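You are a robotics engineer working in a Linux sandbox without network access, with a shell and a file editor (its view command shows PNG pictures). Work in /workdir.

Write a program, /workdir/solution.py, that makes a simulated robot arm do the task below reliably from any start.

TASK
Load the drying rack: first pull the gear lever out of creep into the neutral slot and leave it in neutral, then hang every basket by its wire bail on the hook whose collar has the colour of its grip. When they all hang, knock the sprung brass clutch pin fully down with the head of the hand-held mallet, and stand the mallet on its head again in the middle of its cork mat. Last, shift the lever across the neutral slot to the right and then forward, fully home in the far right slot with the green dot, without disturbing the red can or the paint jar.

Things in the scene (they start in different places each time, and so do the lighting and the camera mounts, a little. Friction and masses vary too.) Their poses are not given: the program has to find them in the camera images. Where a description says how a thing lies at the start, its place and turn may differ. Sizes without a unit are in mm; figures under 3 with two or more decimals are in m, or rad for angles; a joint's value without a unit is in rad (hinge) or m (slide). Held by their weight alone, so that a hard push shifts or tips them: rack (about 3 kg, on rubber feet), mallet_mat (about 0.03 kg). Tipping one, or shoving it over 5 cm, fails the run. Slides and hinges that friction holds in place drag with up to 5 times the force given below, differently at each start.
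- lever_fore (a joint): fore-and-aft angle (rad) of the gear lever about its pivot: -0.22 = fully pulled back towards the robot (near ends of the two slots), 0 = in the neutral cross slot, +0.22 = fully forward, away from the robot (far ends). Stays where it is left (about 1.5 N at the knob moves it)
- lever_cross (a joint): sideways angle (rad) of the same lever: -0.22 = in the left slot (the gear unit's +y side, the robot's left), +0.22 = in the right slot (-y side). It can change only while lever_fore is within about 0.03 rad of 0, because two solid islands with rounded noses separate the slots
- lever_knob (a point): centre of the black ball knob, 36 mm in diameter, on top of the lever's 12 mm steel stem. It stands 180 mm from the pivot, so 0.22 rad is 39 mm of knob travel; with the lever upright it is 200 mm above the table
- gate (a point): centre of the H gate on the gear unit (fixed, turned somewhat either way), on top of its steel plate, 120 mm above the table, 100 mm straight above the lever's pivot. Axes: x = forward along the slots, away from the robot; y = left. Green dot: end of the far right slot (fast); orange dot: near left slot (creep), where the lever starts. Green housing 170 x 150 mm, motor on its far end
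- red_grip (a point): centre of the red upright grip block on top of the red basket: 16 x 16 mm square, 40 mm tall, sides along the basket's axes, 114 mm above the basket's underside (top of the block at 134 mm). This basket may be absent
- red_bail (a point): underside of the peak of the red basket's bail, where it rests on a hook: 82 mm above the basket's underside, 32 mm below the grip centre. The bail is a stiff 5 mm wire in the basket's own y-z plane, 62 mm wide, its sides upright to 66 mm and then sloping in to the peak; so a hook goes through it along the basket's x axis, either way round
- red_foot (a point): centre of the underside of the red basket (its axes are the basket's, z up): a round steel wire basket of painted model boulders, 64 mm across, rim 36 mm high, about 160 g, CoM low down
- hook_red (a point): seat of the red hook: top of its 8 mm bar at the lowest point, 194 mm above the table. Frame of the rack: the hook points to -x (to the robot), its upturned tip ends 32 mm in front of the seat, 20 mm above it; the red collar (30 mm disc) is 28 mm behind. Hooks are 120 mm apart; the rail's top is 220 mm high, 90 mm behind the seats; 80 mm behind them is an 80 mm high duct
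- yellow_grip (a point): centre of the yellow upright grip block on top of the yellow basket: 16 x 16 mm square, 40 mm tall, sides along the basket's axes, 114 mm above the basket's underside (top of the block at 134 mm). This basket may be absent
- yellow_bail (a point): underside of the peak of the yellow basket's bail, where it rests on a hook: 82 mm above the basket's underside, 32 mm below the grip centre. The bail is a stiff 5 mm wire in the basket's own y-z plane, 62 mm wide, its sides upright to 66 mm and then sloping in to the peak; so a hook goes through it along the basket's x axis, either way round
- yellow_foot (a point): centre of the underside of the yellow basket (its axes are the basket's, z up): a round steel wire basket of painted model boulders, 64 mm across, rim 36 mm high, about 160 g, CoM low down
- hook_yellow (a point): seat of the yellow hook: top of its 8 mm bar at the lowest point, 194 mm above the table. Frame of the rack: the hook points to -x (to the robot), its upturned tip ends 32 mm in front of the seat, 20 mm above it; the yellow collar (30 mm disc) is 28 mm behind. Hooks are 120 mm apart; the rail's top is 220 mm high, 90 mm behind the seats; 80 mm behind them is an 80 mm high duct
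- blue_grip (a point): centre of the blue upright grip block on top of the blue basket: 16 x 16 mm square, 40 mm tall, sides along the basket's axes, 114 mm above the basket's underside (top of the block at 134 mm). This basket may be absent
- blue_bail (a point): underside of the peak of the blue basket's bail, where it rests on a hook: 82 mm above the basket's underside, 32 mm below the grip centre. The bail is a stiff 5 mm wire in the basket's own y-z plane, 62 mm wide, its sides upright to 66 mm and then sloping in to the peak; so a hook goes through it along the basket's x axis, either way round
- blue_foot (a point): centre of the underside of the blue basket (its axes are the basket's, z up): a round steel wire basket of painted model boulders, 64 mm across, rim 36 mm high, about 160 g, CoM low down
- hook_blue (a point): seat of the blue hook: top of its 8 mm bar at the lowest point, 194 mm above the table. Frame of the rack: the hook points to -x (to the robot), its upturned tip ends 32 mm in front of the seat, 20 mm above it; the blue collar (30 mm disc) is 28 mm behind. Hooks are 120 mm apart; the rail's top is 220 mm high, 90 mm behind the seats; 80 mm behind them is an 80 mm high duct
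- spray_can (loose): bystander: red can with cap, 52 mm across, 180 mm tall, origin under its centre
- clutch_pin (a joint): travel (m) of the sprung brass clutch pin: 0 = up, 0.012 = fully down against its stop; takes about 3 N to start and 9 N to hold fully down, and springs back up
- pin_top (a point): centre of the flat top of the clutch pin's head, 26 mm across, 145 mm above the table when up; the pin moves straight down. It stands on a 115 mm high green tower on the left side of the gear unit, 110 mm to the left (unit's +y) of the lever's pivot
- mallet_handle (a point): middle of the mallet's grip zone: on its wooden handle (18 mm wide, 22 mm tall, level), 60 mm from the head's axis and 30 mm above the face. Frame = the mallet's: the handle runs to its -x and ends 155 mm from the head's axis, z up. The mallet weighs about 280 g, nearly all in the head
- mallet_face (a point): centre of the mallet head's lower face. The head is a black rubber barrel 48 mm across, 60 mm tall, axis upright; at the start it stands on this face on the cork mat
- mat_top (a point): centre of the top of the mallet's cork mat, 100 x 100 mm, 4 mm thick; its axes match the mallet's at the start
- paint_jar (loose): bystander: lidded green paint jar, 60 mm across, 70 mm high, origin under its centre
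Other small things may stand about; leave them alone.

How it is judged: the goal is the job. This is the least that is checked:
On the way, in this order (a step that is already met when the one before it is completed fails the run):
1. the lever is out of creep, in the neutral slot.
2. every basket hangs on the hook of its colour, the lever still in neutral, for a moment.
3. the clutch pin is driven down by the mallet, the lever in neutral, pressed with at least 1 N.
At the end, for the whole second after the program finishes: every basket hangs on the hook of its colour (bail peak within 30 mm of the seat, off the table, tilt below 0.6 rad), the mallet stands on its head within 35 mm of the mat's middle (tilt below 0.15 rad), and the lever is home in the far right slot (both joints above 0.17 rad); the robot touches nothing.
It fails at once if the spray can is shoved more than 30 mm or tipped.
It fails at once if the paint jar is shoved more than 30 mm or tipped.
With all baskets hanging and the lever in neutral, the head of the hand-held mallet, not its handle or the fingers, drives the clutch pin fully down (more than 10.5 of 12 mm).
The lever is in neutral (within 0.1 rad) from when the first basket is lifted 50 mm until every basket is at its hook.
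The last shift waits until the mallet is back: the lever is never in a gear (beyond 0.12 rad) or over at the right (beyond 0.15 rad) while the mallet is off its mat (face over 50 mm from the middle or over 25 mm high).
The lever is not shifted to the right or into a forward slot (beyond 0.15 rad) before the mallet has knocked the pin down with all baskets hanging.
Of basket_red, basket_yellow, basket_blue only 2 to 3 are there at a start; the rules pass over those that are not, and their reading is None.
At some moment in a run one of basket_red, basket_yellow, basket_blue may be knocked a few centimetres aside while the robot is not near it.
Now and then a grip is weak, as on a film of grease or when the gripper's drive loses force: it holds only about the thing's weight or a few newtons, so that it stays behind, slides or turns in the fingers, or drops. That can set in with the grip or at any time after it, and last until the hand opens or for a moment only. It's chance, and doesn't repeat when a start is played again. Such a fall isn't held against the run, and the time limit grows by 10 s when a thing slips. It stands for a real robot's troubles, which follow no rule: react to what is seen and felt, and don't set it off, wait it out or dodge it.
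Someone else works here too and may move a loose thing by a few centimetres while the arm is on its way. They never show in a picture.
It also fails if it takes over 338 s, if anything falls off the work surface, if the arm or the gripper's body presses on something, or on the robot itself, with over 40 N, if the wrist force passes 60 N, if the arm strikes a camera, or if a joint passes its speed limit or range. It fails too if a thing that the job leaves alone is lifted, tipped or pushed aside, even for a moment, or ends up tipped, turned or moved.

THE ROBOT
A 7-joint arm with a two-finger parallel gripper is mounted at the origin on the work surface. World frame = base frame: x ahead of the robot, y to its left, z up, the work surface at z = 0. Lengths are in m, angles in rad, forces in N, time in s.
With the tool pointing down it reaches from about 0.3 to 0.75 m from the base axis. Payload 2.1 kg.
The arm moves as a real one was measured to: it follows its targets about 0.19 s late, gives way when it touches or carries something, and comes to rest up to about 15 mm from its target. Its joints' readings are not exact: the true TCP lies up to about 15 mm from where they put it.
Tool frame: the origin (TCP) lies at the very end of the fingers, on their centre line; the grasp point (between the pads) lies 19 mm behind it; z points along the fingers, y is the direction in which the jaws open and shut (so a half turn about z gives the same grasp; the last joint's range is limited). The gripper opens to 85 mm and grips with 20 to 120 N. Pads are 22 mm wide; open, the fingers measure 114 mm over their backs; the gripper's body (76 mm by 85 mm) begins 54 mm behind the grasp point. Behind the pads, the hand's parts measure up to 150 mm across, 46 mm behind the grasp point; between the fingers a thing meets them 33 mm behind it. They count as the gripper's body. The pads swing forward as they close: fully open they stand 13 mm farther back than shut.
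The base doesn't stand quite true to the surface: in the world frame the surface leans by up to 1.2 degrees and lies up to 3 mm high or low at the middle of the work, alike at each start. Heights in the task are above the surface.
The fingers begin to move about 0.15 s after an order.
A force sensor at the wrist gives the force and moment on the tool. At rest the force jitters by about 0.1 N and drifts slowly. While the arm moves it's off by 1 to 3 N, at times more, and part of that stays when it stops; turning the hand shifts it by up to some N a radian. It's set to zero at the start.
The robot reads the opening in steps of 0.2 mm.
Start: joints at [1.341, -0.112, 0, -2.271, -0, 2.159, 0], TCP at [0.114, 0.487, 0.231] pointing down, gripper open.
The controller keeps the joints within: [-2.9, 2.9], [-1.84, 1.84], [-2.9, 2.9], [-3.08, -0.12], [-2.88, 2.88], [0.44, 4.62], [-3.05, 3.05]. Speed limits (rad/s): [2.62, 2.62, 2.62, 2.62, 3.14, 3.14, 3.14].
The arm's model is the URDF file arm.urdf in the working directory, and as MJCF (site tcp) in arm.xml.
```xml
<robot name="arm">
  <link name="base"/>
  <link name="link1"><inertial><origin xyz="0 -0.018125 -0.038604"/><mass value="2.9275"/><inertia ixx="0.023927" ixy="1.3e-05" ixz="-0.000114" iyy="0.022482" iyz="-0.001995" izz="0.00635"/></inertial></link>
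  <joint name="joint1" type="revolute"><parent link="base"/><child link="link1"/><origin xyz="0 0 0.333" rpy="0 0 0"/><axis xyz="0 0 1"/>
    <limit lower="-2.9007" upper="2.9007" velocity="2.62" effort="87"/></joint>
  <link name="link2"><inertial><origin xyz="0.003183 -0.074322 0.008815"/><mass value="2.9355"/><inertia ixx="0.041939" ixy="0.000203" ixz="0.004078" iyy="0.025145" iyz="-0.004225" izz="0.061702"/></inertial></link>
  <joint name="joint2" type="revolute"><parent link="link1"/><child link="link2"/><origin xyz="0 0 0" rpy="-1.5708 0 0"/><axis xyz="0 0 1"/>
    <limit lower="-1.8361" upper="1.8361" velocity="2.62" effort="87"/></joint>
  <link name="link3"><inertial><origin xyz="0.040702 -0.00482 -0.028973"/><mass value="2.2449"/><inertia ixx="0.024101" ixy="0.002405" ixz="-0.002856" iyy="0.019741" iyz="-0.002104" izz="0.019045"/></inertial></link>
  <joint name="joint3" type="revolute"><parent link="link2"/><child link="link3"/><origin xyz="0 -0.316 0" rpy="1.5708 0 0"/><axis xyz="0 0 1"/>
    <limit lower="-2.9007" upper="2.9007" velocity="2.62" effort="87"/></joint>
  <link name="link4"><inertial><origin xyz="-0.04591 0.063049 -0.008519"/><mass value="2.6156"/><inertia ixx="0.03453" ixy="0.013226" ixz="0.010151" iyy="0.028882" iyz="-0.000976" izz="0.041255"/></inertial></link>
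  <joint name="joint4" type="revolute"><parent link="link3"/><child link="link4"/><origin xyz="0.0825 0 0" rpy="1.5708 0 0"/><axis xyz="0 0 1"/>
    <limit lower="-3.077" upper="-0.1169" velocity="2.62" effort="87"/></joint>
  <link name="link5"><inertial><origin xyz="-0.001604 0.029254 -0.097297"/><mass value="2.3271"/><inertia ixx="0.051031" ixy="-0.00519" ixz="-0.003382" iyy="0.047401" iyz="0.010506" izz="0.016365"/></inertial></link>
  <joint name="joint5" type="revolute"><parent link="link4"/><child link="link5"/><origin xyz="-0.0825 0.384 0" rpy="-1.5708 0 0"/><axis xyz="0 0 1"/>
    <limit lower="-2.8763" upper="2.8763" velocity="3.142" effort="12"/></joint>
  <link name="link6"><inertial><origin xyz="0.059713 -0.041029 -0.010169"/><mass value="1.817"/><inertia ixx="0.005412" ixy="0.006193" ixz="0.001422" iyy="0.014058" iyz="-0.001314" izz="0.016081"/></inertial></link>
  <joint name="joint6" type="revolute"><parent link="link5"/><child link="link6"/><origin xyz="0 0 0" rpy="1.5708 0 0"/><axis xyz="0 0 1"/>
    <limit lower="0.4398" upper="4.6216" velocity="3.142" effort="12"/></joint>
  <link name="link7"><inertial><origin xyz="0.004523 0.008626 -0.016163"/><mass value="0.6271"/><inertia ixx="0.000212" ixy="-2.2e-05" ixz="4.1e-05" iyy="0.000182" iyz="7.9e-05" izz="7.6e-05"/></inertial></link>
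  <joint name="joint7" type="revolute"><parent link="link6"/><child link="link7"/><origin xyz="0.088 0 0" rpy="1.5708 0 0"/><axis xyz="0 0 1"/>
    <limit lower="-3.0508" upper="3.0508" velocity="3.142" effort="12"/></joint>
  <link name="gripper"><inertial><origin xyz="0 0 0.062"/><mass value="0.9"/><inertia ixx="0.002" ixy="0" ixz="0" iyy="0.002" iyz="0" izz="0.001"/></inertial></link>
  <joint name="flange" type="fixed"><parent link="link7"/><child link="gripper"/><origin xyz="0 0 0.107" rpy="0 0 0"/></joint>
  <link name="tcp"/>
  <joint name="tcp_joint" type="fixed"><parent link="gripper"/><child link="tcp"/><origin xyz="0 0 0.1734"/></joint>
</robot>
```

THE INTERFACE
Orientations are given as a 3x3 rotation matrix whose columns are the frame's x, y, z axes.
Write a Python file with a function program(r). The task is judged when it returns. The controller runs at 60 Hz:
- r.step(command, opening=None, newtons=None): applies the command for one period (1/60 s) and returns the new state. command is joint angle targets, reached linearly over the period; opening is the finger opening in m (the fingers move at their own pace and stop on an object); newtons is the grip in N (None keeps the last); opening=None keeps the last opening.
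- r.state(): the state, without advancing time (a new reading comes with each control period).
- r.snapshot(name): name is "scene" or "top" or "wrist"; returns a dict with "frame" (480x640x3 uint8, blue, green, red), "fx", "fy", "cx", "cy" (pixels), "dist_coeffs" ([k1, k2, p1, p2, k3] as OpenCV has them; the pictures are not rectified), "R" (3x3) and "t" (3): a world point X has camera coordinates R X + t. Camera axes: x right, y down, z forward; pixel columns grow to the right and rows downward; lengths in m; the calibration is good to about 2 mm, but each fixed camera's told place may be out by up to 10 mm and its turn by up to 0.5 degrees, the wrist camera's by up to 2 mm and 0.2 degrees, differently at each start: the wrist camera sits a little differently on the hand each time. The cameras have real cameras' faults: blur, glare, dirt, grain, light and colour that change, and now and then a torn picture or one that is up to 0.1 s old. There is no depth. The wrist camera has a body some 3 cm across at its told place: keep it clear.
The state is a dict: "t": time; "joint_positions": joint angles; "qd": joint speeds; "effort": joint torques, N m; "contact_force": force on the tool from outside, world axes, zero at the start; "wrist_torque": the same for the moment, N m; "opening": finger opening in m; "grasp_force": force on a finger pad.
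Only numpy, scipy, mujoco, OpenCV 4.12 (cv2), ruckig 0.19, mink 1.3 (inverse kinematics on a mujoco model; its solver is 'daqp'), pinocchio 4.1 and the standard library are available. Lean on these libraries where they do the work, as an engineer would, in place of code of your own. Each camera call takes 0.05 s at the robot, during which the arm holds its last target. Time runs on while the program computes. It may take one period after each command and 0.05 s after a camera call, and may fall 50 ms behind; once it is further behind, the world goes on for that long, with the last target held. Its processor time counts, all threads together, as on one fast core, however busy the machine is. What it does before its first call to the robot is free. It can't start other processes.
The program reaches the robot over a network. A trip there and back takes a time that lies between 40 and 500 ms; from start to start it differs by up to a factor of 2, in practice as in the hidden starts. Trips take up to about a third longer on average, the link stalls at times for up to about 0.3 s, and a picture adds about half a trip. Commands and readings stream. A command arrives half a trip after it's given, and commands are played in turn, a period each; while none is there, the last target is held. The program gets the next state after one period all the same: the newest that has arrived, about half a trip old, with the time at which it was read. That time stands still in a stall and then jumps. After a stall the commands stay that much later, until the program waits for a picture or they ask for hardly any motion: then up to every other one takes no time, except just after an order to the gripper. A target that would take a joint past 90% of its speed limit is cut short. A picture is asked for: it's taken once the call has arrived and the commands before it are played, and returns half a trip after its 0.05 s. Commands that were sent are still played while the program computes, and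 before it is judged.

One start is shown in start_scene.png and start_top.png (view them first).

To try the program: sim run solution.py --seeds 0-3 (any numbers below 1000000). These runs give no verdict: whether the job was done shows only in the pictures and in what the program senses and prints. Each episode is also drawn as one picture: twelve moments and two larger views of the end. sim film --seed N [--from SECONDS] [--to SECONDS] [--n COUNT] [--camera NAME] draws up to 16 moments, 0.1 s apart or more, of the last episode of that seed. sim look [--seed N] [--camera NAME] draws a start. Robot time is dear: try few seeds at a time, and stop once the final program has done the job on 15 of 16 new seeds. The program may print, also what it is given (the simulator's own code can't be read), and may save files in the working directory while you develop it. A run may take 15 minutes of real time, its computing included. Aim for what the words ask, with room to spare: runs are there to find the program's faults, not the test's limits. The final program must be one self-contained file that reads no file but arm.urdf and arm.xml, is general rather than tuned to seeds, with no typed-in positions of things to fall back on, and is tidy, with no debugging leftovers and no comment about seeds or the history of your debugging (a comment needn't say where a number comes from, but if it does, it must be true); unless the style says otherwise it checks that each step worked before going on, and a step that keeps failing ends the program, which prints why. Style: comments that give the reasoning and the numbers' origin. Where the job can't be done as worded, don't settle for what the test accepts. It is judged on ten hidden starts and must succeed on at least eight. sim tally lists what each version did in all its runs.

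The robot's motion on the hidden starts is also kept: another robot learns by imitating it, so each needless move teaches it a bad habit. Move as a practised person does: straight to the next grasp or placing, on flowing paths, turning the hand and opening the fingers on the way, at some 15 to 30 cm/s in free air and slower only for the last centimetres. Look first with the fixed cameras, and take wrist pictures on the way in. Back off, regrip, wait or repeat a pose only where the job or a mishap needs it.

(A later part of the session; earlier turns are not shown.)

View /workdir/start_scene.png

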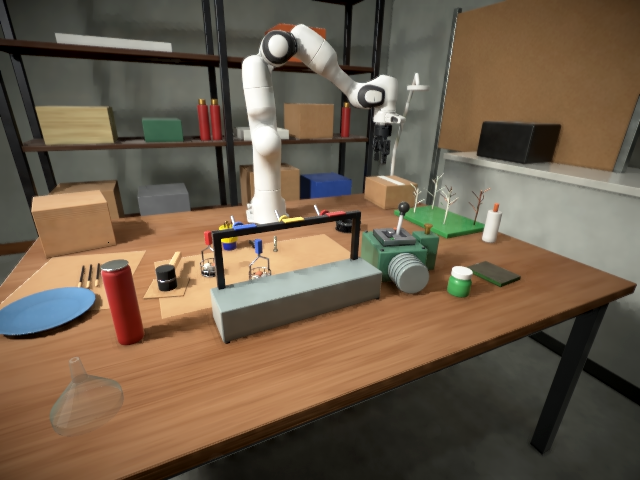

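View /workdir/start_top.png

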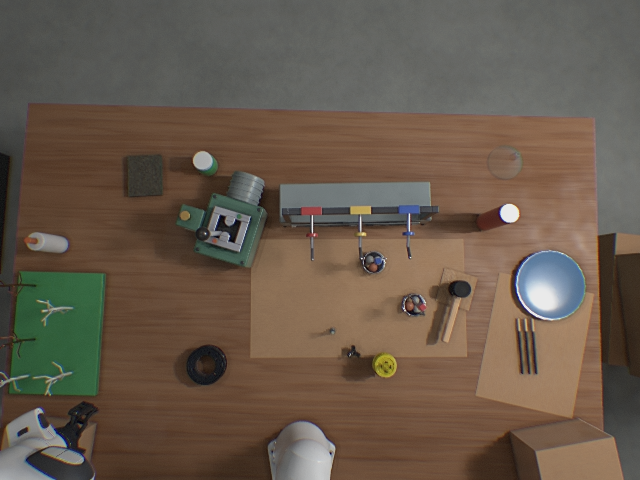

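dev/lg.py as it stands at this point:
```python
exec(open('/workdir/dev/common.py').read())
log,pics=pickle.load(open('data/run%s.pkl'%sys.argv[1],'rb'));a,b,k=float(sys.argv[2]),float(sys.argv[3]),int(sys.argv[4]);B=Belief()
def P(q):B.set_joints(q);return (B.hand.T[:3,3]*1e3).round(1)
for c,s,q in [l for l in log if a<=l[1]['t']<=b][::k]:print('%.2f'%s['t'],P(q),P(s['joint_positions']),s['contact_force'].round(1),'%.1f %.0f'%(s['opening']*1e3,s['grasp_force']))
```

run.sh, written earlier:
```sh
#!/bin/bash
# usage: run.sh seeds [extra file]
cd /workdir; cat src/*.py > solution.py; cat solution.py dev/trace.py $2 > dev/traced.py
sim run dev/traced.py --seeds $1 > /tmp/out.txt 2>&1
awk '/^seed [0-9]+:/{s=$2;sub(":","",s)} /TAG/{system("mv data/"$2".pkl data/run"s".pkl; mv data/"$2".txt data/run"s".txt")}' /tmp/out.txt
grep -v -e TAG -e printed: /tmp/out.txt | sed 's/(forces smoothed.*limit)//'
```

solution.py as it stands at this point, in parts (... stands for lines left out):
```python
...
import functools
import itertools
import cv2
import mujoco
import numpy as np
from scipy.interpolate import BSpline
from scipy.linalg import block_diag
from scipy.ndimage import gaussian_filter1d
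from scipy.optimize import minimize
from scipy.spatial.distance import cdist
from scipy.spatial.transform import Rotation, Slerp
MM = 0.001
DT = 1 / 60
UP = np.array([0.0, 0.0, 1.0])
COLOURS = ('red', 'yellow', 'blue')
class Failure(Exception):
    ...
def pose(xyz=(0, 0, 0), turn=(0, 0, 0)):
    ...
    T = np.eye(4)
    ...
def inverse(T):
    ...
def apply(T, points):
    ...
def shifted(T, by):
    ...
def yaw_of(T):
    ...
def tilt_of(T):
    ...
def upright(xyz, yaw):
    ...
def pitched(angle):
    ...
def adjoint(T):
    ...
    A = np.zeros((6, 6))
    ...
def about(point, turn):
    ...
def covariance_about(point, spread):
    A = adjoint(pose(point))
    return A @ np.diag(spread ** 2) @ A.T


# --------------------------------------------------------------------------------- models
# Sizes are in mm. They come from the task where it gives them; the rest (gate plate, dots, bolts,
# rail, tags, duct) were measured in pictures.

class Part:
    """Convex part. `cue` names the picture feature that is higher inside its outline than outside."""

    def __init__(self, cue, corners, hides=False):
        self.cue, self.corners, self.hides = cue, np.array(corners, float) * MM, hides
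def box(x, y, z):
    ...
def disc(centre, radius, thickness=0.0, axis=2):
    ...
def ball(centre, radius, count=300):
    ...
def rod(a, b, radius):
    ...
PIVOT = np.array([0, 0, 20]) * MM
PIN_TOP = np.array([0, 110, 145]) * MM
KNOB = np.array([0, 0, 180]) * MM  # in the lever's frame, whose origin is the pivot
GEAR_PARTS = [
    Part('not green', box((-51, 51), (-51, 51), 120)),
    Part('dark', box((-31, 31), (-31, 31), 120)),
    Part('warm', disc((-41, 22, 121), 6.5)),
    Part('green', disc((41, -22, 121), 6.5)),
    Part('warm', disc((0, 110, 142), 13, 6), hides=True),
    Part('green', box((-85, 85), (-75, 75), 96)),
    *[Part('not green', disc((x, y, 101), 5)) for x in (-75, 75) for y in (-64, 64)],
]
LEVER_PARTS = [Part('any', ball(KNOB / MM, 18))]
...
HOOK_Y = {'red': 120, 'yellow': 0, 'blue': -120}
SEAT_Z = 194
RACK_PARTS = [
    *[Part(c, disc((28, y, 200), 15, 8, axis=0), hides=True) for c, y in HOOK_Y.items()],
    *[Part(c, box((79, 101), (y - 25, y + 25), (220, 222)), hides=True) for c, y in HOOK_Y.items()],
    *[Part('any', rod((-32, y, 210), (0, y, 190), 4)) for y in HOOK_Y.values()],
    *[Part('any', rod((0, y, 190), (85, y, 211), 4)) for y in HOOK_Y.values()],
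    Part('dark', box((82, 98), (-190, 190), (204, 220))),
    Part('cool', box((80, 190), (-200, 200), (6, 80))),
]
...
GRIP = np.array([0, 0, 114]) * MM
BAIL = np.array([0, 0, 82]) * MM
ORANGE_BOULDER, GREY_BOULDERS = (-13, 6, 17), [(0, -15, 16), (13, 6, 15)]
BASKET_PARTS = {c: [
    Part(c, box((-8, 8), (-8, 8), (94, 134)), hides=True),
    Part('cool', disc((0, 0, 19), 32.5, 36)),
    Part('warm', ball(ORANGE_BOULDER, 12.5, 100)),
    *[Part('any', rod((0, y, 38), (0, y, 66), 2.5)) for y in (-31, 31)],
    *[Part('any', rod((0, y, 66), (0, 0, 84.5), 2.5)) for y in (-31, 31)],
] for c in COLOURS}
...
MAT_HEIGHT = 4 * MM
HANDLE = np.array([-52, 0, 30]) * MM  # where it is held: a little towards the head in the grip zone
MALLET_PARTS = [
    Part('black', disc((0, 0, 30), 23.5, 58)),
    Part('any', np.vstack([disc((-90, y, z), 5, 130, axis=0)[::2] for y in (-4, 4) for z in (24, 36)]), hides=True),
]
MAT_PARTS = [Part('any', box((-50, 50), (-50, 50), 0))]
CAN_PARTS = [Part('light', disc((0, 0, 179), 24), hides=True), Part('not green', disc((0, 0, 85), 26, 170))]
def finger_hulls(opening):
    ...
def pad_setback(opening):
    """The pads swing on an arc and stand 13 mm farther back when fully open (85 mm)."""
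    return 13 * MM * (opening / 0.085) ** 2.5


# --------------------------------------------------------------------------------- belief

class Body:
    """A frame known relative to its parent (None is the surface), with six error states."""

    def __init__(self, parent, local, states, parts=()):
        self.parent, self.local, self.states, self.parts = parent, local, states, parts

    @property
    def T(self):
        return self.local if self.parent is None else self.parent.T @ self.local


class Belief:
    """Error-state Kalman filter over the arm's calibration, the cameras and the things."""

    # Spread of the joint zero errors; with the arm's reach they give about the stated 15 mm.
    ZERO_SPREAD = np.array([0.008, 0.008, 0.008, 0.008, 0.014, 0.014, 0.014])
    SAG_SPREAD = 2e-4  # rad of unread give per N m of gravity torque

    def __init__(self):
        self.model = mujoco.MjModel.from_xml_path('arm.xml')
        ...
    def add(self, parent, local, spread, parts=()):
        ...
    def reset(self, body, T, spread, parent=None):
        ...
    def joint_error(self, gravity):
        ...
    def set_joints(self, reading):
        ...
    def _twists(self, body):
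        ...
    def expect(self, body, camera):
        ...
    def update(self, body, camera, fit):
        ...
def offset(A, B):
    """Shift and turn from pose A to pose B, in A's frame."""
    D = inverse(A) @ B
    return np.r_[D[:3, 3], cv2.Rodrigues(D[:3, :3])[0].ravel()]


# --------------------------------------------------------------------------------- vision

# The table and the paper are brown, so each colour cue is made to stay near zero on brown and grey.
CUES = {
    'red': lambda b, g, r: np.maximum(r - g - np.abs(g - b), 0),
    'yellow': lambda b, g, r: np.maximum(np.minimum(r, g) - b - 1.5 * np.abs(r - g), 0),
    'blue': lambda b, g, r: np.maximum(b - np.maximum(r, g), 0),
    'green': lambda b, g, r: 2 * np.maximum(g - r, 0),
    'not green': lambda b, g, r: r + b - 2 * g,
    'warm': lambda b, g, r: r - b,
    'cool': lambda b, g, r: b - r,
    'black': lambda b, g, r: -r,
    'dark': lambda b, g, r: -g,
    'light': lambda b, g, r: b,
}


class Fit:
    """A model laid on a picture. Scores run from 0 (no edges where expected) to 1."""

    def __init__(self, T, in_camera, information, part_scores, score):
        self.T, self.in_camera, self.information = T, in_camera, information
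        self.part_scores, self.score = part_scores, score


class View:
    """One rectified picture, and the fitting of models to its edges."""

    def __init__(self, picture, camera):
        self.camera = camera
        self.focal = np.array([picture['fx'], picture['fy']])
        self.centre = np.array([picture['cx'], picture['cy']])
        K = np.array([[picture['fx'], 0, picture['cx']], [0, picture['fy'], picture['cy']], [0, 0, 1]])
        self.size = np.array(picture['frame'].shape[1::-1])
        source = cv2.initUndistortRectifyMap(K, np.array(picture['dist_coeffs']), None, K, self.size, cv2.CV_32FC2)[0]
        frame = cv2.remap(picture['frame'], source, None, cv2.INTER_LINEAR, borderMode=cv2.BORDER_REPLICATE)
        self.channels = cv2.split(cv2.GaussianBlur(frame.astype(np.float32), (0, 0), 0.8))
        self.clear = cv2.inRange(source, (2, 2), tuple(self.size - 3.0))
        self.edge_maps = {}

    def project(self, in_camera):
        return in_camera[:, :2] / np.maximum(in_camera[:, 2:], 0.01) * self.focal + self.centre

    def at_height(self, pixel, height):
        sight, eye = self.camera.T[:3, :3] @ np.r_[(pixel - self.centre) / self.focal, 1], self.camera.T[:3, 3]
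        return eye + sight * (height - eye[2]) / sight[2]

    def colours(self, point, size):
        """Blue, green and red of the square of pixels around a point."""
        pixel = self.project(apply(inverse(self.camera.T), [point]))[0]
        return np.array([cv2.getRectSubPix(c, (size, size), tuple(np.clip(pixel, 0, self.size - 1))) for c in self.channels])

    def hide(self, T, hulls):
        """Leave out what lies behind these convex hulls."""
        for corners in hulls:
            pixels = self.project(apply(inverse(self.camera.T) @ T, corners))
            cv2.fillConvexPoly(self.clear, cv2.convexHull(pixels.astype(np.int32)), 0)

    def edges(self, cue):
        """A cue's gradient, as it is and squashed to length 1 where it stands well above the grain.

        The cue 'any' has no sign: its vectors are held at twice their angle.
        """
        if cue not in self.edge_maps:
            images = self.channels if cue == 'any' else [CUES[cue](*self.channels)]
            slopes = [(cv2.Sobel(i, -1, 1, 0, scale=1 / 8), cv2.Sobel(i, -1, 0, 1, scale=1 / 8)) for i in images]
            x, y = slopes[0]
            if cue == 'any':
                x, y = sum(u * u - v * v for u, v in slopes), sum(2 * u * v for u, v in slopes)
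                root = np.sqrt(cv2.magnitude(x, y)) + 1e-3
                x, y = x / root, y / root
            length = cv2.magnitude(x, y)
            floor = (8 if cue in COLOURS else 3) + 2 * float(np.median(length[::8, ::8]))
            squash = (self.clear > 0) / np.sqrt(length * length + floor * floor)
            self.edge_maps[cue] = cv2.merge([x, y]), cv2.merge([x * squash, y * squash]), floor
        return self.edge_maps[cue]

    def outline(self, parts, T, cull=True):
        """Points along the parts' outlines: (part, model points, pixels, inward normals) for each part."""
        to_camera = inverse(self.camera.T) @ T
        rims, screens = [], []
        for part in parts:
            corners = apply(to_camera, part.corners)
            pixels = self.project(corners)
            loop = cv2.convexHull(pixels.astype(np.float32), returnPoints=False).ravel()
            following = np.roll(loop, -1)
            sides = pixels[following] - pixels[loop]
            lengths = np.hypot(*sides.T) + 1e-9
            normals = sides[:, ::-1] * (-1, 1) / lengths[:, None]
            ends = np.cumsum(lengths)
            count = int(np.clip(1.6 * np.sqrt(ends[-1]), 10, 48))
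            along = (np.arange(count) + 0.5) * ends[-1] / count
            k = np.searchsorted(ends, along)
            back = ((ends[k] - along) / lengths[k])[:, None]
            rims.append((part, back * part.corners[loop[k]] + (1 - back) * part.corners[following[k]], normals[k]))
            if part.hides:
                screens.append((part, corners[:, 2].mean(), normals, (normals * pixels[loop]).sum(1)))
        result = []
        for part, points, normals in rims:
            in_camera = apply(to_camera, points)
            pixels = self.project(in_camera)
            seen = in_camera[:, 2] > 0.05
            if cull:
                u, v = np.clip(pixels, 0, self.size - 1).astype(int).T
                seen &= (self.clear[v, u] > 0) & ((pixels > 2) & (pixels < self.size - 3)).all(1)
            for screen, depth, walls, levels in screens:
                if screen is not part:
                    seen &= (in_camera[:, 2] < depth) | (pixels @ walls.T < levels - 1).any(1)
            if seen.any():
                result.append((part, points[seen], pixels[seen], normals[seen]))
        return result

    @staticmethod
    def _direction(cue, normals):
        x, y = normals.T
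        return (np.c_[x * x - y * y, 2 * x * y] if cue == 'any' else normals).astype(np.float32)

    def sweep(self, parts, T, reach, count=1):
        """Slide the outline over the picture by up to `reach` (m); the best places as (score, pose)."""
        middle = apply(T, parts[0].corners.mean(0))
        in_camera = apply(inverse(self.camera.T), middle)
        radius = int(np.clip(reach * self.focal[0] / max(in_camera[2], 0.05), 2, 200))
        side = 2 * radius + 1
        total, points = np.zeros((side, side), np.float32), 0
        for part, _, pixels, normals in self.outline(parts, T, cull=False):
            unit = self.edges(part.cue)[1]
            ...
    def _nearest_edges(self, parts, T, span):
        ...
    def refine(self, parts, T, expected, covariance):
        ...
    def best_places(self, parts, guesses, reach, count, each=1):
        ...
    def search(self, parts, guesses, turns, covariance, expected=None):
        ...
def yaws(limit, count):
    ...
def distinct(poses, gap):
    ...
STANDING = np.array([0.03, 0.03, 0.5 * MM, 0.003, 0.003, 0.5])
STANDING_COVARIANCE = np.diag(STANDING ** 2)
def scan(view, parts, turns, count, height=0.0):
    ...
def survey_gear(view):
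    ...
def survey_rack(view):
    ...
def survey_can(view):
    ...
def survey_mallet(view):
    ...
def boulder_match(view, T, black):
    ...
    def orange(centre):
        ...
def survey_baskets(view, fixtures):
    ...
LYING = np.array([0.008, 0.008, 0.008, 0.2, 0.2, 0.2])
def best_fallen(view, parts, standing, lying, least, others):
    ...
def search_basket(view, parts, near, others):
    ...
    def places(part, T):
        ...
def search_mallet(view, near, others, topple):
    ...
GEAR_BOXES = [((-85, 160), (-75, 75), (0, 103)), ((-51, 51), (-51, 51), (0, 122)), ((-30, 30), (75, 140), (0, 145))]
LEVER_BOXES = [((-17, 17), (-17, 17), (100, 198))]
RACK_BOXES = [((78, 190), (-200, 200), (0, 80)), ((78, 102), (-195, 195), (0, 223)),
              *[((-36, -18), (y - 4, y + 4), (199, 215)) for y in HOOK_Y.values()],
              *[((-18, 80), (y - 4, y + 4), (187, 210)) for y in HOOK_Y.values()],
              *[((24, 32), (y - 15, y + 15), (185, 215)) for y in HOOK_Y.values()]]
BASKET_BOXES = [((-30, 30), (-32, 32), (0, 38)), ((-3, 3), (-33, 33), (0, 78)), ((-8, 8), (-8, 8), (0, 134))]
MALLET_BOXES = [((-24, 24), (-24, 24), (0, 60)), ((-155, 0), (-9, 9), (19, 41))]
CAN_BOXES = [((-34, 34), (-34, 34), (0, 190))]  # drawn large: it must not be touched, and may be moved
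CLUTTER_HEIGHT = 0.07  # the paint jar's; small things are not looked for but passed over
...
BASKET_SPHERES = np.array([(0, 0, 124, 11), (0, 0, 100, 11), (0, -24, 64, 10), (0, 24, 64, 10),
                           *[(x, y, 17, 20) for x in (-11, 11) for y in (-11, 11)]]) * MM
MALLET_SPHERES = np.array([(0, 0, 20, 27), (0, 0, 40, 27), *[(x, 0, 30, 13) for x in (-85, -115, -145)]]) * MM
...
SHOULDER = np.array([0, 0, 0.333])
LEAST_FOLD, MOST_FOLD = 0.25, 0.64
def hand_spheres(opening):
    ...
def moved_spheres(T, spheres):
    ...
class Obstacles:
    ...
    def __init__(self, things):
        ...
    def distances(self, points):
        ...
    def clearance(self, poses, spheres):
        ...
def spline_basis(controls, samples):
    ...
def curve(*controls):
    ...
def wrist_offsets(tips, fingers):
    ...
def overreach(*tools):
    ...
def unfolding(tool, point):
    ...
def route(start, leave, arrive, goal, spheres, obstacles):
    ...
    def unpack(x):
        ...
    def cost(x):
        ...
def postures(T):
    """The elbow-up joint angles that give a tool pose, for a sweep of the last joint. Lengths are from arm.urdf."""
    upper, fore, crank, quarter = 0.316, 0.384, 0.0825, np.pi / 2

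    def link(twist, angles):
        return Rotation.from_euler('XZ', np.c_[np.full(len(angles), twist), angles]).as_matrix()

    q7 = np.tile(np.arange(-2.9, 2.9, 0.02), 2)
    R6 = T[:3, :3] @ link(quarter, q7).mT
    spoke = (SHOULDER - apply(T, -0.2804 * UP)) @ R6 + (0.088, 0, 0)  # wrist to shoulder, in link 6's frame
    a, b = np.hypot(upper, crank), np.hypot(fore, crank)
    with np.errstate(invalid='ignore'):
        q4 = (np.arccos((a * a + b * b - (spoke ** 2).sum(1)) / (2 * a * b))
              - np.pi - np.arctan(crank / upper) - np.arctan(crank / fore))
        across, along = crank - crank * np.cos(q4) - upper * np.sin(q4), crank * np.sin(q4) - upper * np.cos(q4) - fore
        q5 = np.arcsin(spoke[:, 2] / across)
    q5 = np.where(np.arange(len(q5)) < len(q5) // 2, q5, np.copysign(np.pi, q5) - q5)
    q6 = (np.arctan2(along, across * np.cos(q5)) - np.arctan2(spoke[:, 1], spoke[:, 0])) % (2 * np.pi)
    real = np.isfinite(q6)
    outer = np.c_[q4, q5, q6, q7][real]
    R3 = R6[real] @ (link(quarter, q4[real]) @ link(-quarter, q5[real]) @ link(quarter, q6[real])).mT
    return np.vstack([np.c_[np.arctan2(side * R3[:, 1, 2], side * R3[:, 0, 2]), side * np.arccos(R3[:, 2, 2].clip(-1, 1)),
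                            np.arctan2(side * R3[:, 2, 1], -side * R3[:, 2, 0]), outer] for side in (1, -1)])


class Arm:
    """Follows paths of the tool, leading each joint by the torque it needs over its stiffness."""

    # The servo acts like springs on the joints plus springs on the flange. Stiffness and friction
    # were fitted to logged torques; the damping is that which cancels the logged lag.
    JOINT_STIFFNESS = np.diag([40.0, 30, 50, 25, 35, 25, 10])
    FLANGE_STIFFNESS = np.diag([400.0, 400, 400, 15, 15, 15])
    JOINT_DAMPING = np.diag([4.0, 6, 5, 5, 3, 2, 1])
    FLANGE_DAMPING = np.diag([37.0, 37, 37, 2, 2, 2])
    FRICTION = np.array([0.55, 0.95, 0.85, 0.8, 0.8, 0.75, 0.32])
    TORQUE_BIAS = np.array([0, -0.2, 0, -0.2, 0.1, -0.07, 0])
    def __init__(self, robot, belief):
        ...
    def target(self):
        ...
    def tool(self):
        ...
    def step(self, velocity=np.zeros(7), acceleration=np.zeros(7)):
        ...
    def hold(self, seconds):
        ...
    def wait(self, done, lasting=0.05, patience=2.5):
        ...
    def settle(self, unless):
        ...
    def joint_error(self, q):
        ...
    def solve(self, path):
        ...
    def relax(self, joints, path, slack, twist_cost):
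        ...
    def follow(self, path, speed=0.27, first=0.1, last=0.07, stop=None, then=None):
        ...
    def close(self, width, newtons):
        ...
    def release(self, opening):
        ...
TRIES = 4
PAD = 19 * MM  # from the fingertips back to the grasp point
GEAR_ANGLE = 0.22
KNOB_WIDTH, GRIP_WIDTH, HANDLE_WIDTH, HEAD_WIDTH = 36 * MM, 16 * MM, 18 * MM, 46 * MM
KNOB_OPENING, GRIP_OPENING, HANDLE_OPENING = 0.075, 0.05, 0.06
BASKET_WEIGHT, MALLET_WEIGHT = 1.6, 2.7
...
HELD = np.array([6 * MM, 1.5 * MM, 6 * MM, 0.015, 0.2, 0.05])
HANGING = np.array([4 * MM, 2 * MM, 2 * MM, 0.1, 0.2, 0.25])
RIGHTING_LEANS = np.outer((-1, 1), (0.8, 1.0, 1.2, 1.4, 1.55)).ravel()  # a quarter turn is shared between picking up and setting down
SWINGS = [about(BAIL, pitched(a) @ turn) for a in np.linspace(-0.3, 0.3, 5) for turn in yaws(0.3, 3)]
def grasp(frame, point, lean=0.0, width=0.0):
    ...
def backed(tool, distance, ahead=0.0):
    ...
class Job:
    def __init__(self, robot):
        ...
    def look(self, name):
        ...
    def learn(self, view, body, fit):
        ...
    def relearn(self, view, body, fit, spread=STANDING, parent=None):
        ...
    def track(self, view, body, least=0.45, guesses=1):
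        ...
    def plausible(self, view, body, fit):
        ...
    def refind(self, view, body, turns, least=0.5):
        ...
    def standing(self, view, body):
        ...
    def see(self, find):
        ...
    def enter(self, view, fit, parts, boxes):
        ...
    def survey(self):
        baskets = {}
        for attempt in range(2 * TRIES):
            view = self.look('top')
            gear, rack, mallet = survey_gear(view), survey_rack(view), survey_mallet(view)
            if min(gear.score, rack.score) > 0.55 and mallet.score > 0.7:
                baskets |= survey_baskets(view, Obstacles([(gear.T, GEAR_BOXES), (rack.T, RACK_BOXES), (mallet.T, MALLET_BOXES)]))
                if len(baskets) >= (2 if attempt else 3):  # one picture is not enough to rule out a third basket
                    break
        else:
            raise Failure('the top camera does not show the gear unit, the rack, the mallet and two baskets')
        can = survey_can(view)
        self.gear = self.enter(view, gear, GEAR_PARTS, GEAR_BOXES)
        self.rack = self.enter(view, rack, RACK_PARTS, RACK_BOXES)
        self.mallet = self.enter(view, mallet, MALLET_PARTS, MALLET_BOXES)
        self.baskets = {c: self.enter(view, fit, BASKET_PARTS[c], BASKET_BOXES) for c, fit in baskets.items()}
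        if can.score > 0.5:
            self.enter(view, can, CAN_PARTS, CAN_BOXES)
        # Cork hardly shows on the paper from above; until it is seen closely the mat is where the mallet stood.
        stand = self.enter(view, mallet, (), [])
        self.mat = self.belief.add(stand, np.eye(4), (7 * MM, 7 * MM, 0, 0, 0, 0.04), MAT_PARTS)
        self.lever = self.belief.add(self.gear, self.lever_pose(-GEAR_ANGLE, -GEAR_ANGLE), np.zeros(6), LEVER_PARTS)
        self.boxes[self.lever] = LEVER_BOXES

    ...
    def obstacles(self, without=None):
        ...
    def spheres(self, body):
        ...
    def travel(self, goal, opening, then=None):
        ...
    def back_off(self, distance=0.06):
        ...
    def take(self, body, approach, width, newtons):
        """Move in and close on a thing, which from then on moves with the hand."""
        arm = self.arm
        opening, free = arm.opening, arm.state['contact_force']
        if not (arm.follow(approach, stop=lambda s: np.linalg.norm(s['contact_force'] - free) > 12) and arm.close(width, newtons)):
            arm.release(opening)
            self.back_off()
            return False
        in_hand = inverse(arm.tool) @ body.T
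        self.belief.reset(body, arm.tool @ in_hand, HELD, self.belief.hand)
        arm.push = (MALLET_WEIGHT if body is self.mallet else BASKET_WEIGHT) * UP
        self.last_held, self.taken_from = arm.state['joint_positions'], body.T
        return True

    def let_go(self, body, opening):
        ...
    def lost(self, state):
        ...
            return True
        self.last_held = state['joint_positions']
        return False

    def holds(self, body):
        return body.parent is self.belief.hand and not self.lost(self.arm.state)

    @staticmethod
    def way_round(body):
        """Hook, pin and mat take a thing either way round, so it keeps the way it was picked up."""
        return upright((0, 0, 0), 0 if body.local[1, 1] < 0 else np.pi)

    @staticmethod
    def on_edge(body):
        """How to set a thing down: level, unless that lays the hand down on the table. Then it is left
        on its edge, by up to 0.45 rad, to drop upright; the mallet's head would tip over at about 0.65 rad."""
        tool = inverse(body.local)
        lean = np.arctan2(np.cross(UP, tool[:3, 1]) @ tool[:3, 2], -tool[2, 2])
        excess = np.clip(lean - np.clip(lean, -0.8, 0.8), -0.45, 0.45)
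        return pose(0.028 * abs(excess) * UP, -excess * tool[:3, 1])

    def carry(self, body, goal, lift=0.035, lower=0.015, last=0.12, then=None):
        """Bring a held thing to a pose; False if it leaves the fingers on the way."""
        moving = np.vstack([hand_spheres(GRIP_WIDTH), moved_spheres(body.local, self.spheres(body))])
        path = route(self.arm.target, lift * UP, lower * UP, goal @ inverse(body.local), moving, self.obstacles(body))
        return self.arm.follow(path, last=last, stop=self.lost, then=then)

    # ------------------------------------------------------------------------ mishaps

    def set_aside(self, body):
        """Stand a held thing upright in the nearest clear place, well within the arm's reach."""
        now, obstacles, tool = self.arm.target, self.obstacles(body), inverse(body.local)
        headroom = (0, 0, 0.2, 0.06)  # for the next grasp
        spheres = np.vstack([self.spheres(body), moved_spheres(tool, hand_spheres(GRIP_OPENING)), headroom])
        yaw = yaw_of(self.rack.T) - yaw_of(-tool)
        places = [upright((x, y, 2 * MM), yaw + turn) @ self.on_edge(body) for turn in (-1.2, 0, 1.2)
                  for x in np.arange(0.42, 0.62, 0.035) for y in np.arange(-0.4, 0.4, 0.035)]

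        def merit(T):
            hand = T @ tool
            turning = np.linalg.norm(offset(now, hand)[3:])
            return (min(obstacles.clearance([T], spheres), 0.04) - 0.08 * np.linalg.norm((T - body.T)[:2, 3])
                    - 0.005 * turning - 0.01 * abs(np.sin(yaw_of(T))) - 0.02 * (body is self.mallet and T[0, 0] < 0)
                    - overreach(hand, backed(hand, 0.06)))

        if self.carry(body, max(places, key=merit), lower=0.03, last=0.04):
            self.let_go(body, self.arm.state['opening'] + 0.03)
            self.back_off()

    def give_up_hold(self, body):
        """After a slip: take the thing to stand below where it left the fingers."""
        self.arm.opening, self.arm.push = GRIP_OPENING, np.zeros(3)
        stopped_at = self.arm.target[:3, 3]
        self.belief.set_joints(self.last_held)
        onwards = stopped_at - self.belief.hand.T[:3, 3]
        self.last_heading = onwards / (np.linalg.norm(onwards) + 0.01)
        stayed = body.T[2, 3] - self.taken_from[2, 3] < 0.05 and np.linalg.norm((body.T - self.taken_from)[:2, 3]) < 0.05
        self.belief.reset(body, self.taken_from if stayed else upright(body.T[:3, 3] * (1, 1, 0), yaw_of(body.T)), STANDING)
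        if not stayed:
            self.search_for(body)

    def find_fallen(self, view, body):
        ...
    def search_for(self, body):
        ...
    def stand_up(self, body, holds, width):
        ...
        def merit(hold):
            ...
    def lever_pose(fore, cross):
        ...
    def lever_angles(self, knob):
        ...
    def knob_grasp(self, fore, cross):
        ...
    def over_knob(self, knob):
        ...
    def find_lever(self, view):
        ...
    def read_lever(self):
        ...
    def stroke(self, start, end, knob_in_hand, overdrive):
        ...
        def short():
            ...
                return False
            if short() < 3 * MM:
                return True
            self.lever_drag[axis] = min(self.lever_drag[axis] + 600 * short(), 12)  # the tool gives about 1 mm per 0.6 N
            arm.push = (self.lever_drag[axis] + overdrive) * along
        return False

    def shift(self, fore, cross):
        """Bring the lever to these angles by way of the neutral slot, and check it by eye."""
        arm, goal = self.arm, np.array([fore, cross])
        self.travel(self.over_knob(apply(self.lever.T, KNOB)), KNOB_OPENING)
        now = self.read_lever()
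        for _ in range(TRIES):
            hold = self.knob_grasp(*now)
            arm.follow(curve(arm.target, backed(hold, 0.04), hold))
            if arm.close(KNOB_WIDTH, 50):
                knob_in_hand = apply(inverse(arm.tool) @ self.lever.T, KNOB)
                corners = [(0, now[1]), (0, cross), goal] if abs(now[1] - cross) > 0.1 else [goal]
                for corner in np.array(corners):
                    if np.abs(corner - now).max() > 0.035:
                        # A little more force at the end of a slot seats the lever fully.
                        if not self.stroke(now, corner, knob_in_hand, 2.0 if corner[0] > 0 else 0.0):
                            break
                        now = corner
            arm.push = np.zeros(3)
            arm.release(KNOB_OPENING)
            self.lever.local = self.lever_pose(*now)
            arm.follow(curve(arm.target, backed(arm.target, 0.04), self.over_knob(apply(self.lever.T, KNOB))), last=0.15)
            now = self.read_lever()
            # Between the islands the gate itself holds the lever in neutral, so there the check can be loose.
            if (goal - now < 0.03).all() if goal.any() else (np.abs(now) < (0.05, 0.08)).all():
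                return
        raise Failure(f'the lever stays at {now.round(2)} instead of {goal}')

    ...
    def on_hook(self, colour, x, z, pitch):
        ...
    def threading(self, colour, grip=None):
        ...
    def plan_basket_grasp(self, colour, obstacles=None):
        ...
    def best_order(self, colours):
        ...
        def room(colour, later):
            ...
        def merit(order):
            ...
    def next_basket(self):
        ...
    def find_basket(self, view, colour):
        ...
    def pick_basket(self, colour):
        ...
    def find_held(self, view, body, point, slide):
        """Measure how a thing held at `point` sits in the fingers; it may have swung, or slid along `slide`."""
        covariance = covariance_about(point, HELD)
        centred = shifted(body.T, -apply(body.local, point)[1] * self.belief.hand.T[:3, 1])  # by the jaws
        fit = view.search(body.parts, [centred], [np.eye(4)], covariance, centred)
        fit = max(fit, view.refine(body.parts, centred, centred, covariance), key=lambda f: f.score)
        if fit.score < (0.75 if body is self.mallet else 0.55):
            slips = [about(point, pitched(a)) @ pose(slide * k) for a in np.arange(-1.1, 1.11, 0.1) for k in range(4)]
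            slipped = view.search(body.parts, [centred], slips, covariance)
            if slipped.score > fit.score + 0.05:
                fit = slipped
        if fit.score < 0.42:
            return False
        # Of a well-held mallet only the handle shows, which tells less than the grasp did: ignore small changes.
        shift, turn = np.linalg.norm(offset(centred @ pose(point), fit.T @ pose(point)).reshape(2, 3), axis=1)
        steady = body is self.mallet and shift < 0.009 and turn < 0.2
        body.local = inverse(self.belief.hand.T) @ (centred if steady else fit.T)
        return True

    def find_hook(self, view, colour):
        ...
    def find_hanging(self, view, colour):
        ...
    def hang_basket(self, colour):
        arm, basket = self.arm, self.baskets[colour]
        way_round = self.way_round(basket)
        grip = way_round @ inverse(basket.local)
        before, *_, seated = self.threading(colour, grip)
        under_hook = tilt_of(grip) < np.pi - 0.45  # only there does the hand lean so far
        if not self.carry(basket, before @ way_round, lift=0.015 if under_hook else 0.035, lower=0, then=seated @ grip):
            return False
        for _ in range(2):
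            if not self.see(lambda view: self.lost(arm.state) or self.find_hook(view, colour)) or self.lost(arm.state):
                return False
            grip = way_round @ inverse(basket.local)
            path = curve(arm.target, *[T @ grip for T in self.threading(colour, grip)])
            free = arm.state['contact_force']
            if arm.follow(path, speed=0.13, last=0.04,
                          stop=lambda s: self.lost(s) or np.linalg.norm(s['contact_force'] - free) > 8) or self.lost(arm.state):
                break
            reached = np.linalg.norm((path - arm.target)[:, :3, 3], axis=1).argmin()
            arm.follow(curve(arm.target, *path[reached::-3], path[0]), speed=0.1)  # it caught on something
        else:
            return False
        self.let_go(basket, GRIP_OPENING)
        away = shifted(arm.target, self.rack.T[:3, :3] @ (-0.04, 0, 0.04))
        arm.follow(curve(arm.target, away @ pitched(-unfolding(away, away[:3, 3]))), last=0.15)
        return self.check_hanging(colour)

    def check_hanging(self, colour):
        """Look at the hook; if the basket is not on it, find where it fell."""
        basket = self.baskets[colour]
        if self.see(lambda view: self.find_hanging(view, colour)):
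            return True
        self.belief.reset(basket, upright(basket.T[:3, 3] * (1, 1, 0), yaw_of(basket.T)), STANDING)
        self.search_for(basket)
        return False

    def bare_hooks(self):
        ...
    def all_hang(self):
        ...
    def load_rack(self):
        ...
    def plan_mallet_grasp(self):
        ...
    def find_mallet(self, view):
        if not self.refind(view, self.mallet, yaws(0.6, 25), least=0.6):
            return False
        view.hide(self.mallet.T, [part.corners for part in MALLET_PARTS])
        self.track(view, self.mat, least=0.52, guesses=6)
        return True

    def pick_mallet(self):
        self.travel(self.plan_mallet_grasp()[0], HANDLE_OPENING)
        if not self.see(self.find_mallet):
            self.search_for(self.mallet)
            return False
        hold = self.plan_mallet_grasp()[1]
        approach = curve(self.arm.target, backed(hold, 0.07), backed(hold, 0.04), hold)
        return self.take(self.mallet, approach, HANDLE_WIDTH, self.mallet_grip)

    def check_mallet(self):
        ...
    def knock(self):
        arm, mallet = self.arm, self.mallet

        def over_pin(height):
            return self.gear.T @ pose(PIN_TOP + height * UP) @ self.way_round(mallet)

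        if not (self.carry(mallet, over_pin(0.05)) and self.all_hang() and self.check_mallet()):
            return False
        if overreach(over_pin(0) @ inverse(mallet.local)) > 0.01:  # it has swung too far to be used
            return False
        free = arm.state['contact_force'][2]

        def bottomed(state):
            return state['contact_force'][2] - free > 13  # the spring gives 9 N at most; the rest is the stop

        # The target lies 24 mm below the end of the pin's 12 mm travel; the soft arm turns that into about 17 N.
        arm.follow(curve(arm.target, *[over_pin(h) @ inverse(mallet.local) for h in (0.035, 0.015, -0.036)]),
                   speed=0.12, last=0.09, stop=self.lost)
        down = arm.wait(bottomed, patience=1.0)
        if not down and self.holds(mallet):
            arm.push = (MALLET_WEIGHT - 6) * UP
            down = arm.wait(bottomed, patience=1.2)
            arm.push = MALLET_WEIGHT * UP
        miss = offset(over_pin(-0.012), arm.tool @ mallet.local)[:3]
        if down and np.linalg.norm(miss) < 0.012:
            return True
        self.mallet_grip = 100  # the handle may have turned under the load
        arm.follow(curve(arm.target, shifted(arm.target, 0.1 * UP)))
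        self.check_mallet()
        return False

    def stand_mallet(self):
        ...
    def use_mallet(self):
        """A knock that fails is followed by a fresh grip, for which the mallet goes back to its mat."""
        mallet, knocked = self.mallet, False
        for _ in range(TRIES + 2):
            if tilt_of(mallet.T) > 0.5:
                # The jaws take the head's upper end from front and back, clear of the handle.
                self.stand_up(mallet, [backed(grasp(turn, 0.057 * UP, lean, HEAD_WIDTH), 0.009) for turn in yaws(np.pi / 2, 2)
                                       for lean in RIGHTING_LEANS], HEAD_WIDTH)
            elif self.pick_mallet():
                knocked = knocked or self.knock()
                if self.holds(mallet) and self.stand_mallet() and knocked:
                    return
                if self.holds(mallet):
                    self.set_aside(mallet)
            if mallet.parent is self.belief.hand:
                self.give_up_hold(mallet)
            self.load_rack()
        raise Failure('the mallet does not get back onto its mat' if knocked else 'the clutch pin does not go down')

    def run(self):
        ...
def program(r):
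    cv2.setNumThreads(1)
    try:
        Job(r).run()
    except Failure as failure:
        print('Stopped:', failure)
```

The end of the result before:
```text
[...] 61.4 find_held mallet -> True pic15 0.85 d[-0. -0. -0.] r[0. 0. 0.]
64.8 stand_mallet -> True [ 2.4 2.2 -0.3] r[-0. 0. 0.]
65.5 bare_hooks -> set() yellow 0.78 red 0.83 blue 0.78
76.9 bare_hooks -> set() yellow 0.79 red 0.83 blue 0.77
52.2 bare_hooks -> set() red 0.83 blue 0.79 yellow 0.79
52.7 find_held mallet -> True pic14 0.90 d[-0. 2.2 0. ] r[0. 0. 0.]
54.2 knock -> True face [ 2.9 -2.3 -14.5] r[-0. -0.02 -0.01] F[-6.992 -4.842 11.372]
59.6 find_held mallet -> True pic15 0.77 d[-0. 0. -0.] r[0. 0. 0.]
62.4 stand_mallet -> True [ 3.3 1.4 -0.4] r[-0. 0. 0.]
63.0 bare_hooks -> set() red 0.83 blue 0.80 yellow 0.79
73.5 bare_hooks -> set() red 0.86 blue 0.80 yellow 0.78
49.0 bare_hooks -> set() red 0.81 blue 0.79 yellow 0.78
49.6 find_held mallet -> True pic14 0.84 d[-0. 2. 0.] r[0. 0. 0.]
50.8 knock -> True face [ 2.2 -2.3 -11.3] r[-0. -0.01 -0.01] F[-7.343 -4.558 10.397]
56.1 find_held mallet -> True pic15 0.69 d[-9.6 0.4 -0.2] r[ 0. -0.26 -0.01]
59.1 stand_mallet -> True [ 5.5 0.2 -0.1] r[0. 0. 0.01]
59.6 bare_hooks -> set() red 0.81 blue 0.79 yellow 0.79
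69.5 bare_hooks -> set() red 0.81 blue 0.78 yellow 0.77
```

```bash
cd /workdir; export OMP_NUM_THREADS=1; python - <<'E'
exec(open('dev/ed.py').read())
edit('src/g_job.py',("        free = arm.state['contact_force'][2]\n","        arm.newtons = max(arm.newtons, 50)  # the pin's push would turn the handle in a light grip\n        free = arm.state['contact_force'][2]\n"),
("""        if overreach(over_pin(0) @ inverse(mallet.local)) > 0.01:  # it has swung too far to be used
""","""        if tilt_of(mallet.local) < np.pi - 0.9:  # it has swung in between the finger links
"""),
("""                corners = [(0, now[1]), (0, cross), goal] if abs(now[1] - cross) > 0.1 else [goal]
                for corner in np.array(corners):
                    if np.abs(corner - now).max() > 0.035:
                        # A little more force at the end of a slot seats the lever fully.
                        if not self.stroke(now, corner, knob_in_hand, 2.0 if corner[0] > 0 else 0.0):
                            break
                        now = corner
""","""                for corner in self.gate_corners(now, goal):
                    # A little more force at the end of a slot seats the lever fully.
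                    if not self.stroke(now, corner, knob_in_hand, 2.0 if corner[0] > 0 else 0.0):
                        break
                    now = corner
"""),
("    def shift(self",'''    @staticmethod
    def gate_corners(now, goal):
        """Where the straight strokes end on the lever's way through the H."""
        corners = []
        if abs(now[1] - goal[1]) > 0.08:
            corners = [(0, now[1])] * bool(abs(now[0]) > 0.05) + [(0, goal[1])] * bool(goal[0])
        return np.array(corners + [goal])

    def shift(self'''),
("""        corners = []
        if abs(now[1] - goal[1]) > 0.08:
            corners = [(0, now[1])] * bool(abs(now[0]) > 0.05) + [(0, goal[1])] * bool(goal[0])
""","""        corners, crossing = [], abs(now[1] - goal[1]) > 0.08
        if crossing and abs(now[0]) > 0.05:
            corners.append((0, now[1]))
        if crossing and goal[0]:
            corners.append((0, goal[1]))
"""),
("""            if arm.follow(path, speed=0.13, last=0.04,
                          stop=lambda s: self.lost(s) or np.linalg.norm(s['contact_force'] - free) > 8) or self.lost(arm.state):
                break
""","""            arrived = arm.follow(path, speed=0.13, last=0.04,
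                                 stop=lambda s: self.lost(s) or np.linalg.norm(s['contact_force'] - free) > 8)
            if arrived or self.lost(arm.state):  # a basket that slips here may well land on the hook
                break
"""),
("""        if not (arm.follow(approach, stop=lambda s: np.linalg.norm(s['contact_force'] - free) > 12) and arm.close(width, newtons)):
""","""        arrived = arm.follow(approach, stop=lambda s: np.linalg.norm(s['contact_force'] - free) > 12)
        if not (arrived and arm.close(width, newtons)):
            self.report(body, 'was missed by the fingers')
"""),
("""        in_hand = inverse(arm.tool) @ body.T
        self.belief.reset(body, arm.tool @ in_hand, HELD, self.belief.hand)
""","""        self.belief.set_joints(arm.state['joint_positions'])
        self.belief.reset(body, body.T, HELD, self.belief.hand)
"""),
("    def set_aside(self",'''    def report(self, body, what):
        names = {basket: f'{c} basket' for c, basket in self.baskets.items()} | {self.mallet: 'mallet', self.lever: 'lever'}
        print(f"{self.arm.state['t']:.1f} s: the {names[body]} {what}")

    def set_aside(self'''),
("""        if not stayed:
""","""        self.report(body, 'stayed behind' if stayed else 'dropped')
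        if not stayed:
"""),
("""        steady = body is self.mallet and shift < 0.009 and turn < 0.2
        body.local = inverse(self.belief.hand.T) @ (centred if steady else fit.T)
""","""        steady = shift < 0.009 and turn < 0.2
        if not steady:
            self.report(body, f'has moved in the fingers by {shift / MM:.0f} mm and {turn:.2f} rad')
        body.local = inverse(self.belief.hand.T) @ (centred if steady and body is self.mallet else fit.T)
"""),
("""                return
        raise Failure(f'the lever stays""","""                return
            self.report(self.lever, f'stopped short, at {now.round(2)}')
        raise Failure(f'the lever stays"""),
("            reached = np","            self.report(basket, 'caught on something at the hook')\n            reached = np"),("speed=0.1)  # it caught on something","speed=0.1)"),
("        self.belief.reset(basket, upright(basket.T","        self.report(basket, 'is not on its hook')\n        self.belief.reset(basket, upright(basket.T"),
("        self.mallet_grip = 100","        self.report(mallet, 'did not drive the pin down')\n        self.mallet_grip = 100"),
("        Job(r).run()\n","        Job(r).run()\n        print('Done: the baskets hang, the pin was knocked down, the mallet is on its mat and the lever is home.')\n"),
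("""                baskets |= survey_baskets(view, Obstacles([(gear.T, GEAR_BOXES), (rack.T, RACK_BOXES), (mallet.T, MALLET_BOXES)]))
""","""                fixtures = Obstacles([(gear.T, GEAR_BOXES), (rack.T, RACK_BOXES), (mallet.T, MALLET_BOXES)])
                baskets |= survey_baskets(view, fixtures)
"""),
("the soft arm turns that into about 17 N","the soft arm turns that into 14 to 21 N"))
edit('src/f_arm.py',("""Stiffness and friction
    # were fitted to logged torques; the damping is that which cancels the logged lag.""","""Stiffness and friction
    # are rounded from a fit to logged torques; the damping is assumed, at values usual for such a servo."""))
edit('src/b_models.py',("# rail, tags, duct) were measured in pictures.","# rail, tags, duct, boulders) were estimated from pictures."))
edit('src/c_belief.py',("# Spread of the joint zero errors; with the arm's reach they give about the stated 15 mm.","# Spread of the joint zero errors, chosen to allow the stated error of up to about 15 mm at the tool."))
E
python dev/t3.py 1 9 | cut -c1-200; awk 'length>125' solution.py; cat > dev/peaks.py <<'E'
import pickle,sys,numpy as np
from scipy.ndimage import median_filter,uniform_filter1d
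for s in sys.argv[1:]:
    log,_=pickle.load(open(f'/workdir/data/run{s}.pkl','rb'));T=np.array([l[1]['t'] for l in log]);F=uniform_filter1d(np.array([l[1]['contact_force'] for l in log]),5,axis=0)
    d=np.linalg.norm(F-median_filter(F,(91,1)),axis=1);L=open(f'/workdir/data/run{s}.txt').read().split('\n')
    a=[float(l.split()[0]) for l in L if 'shift' in l][0];b=[float(l.split()[0]) for l in L if 'pick_mallet' in l][0];m=(T>a)&(T<b);print(s,'largest force jump in basket phase %.1f N at %.1f'%(d[m].max(),T[m][d[m].argmax()]))
E
python dev/peaks.py 0 21 40 77 4 9; dev/run.sh 100,101 | grep -v drawn; grep -h -E "knock|held mallet|stand_mallet|read_lever" data/run10{0,1}.txt | cut -c1-100; t=$(grep knock data/run100.txt | cut -d' ' -f1); python dev/lg.py 100 $(python -c "print($t-1.6,$t+.3)") 20
```

View /workdir/m2.png

```text
32.2 s: the mallet did not drive the pin down
27.3 s: the mallet did not drive the pin down
141.13690705694034
    heads = distinct([pose(apply(T, 0.03 * UP) * (1, 1, 0)) for T in view.best_places(MALLET_PARTS[:1], rough, 0.25, 24, 2)], 0.02)
RIGHTING_LEANS = np.outer((-1, 1), (0.8, 1.0, 1.2, 1.4, 1.55)).ravel()  # a quarter turn is shared between picking up and setting down
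                self.stand_up(mallet, [backed(grasp(turn, 0.057 * UP, lean, HEAD_WIDTH), 0.009) for turn in yaws(np.pi / 2, 2)
0 largest force jump in basket phase 4.7 N at 37.5
21 largest force jump in basket phase 5.1 N at 41.3
40 largest force jump in basket phase 2.7 N at 14.7
77 largest force jump in basket phase 5.4 N at 38.6
4 largest force jump in basket phase 3.0 N at 38.6
9 largest force jump in basket phase 4.4 N at 36.3
seed 100: ran (62.3 s, 2.95 s of it while the program computed)
  peaks : {'wrist_N': 21.18, 'joint_speed': 0.46}; upsets: ['basket_yellow knocked at 6.8 s']
    60.8 DONE
seed 101: ran (70.83 s, 3.12 s of it while the program computed)
  peaks : {'wrist_N': 14.67, 'joint_speed': 0.44}; upsets: ['basket_red knocked at 25.5 s']
    69.3 DONE
2 run
4.0 read_lever -> [-0.189 -0.218] 
10.3 read_lever -> [-0.006  0.011] 
40.3 find_held mallet -> True pic12 0.88 d[-0.   1.4  0. ] r[0. 0. 0.]
41.6 knock -> True face [  4.2  -1.5 -16.4] r[-0.   -0.01 -0.  ] F[-11.715  -4.44   14.027]
46.8 find_held mallet -> True pic13 0.71 d[ 0. -0. -0.] r[0. 0. 0.]
49.8 stand_mallet -> True [ 1.1  0.8 -0.2] r[-0.  0. -0.]
54.2 read_lever -> [-0.005  0.01 ] 
60.2 read_lever -> [0.217 0.213] 
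4.0 read_lever -> [-0.176 -0.214] 
9.9 read_lever -> [-0.011 -0.001] 
48.8 find_held mallet -> True pic14 0.88 d[-0.   1.8 -0. ] r[0. 0. 0.]
50.3 knock -> True face [  3.   -1.7 -12.9] r[-0.   -0.02 -0.  ] F[-2.897 -4.674 13.01 ]
55.4 find_held mallet -> True pic15 0.86 d[ 0. -0.  0.] r[0. 0. 0.]
58.3 stand_mallet -> True [ 2.1  1.9 -0.4] r[-0.  0. -0.]
62.6 read_lever -> [-0.013  0.002] 
68.8 read_lever -> [0.216 0.214] 
40.29 [364.4 338.  209.9] [365.1 338.2 208.6] [-2.9  1.4 -3.5] 17.6 35
40.72 [364.6 337.3 192.4] [365.1 338.2 208.6] [-3.   1.3 -3.4] 17.4 52
41.04 [364.4 337.4 151.8] [366.1 338.  203.5] [-2.4  1.2 -1.9] 17.4 52
41.38 [363.8 337.6 123.2] [367.3 335.1 166.1] [-2.4  1.  -3.7] 17.4 52
41.70 [363.8 337.6 122.9] [368.9 336.9 142.2] [-7.1 -1.1  6. ] 17.4 54
```

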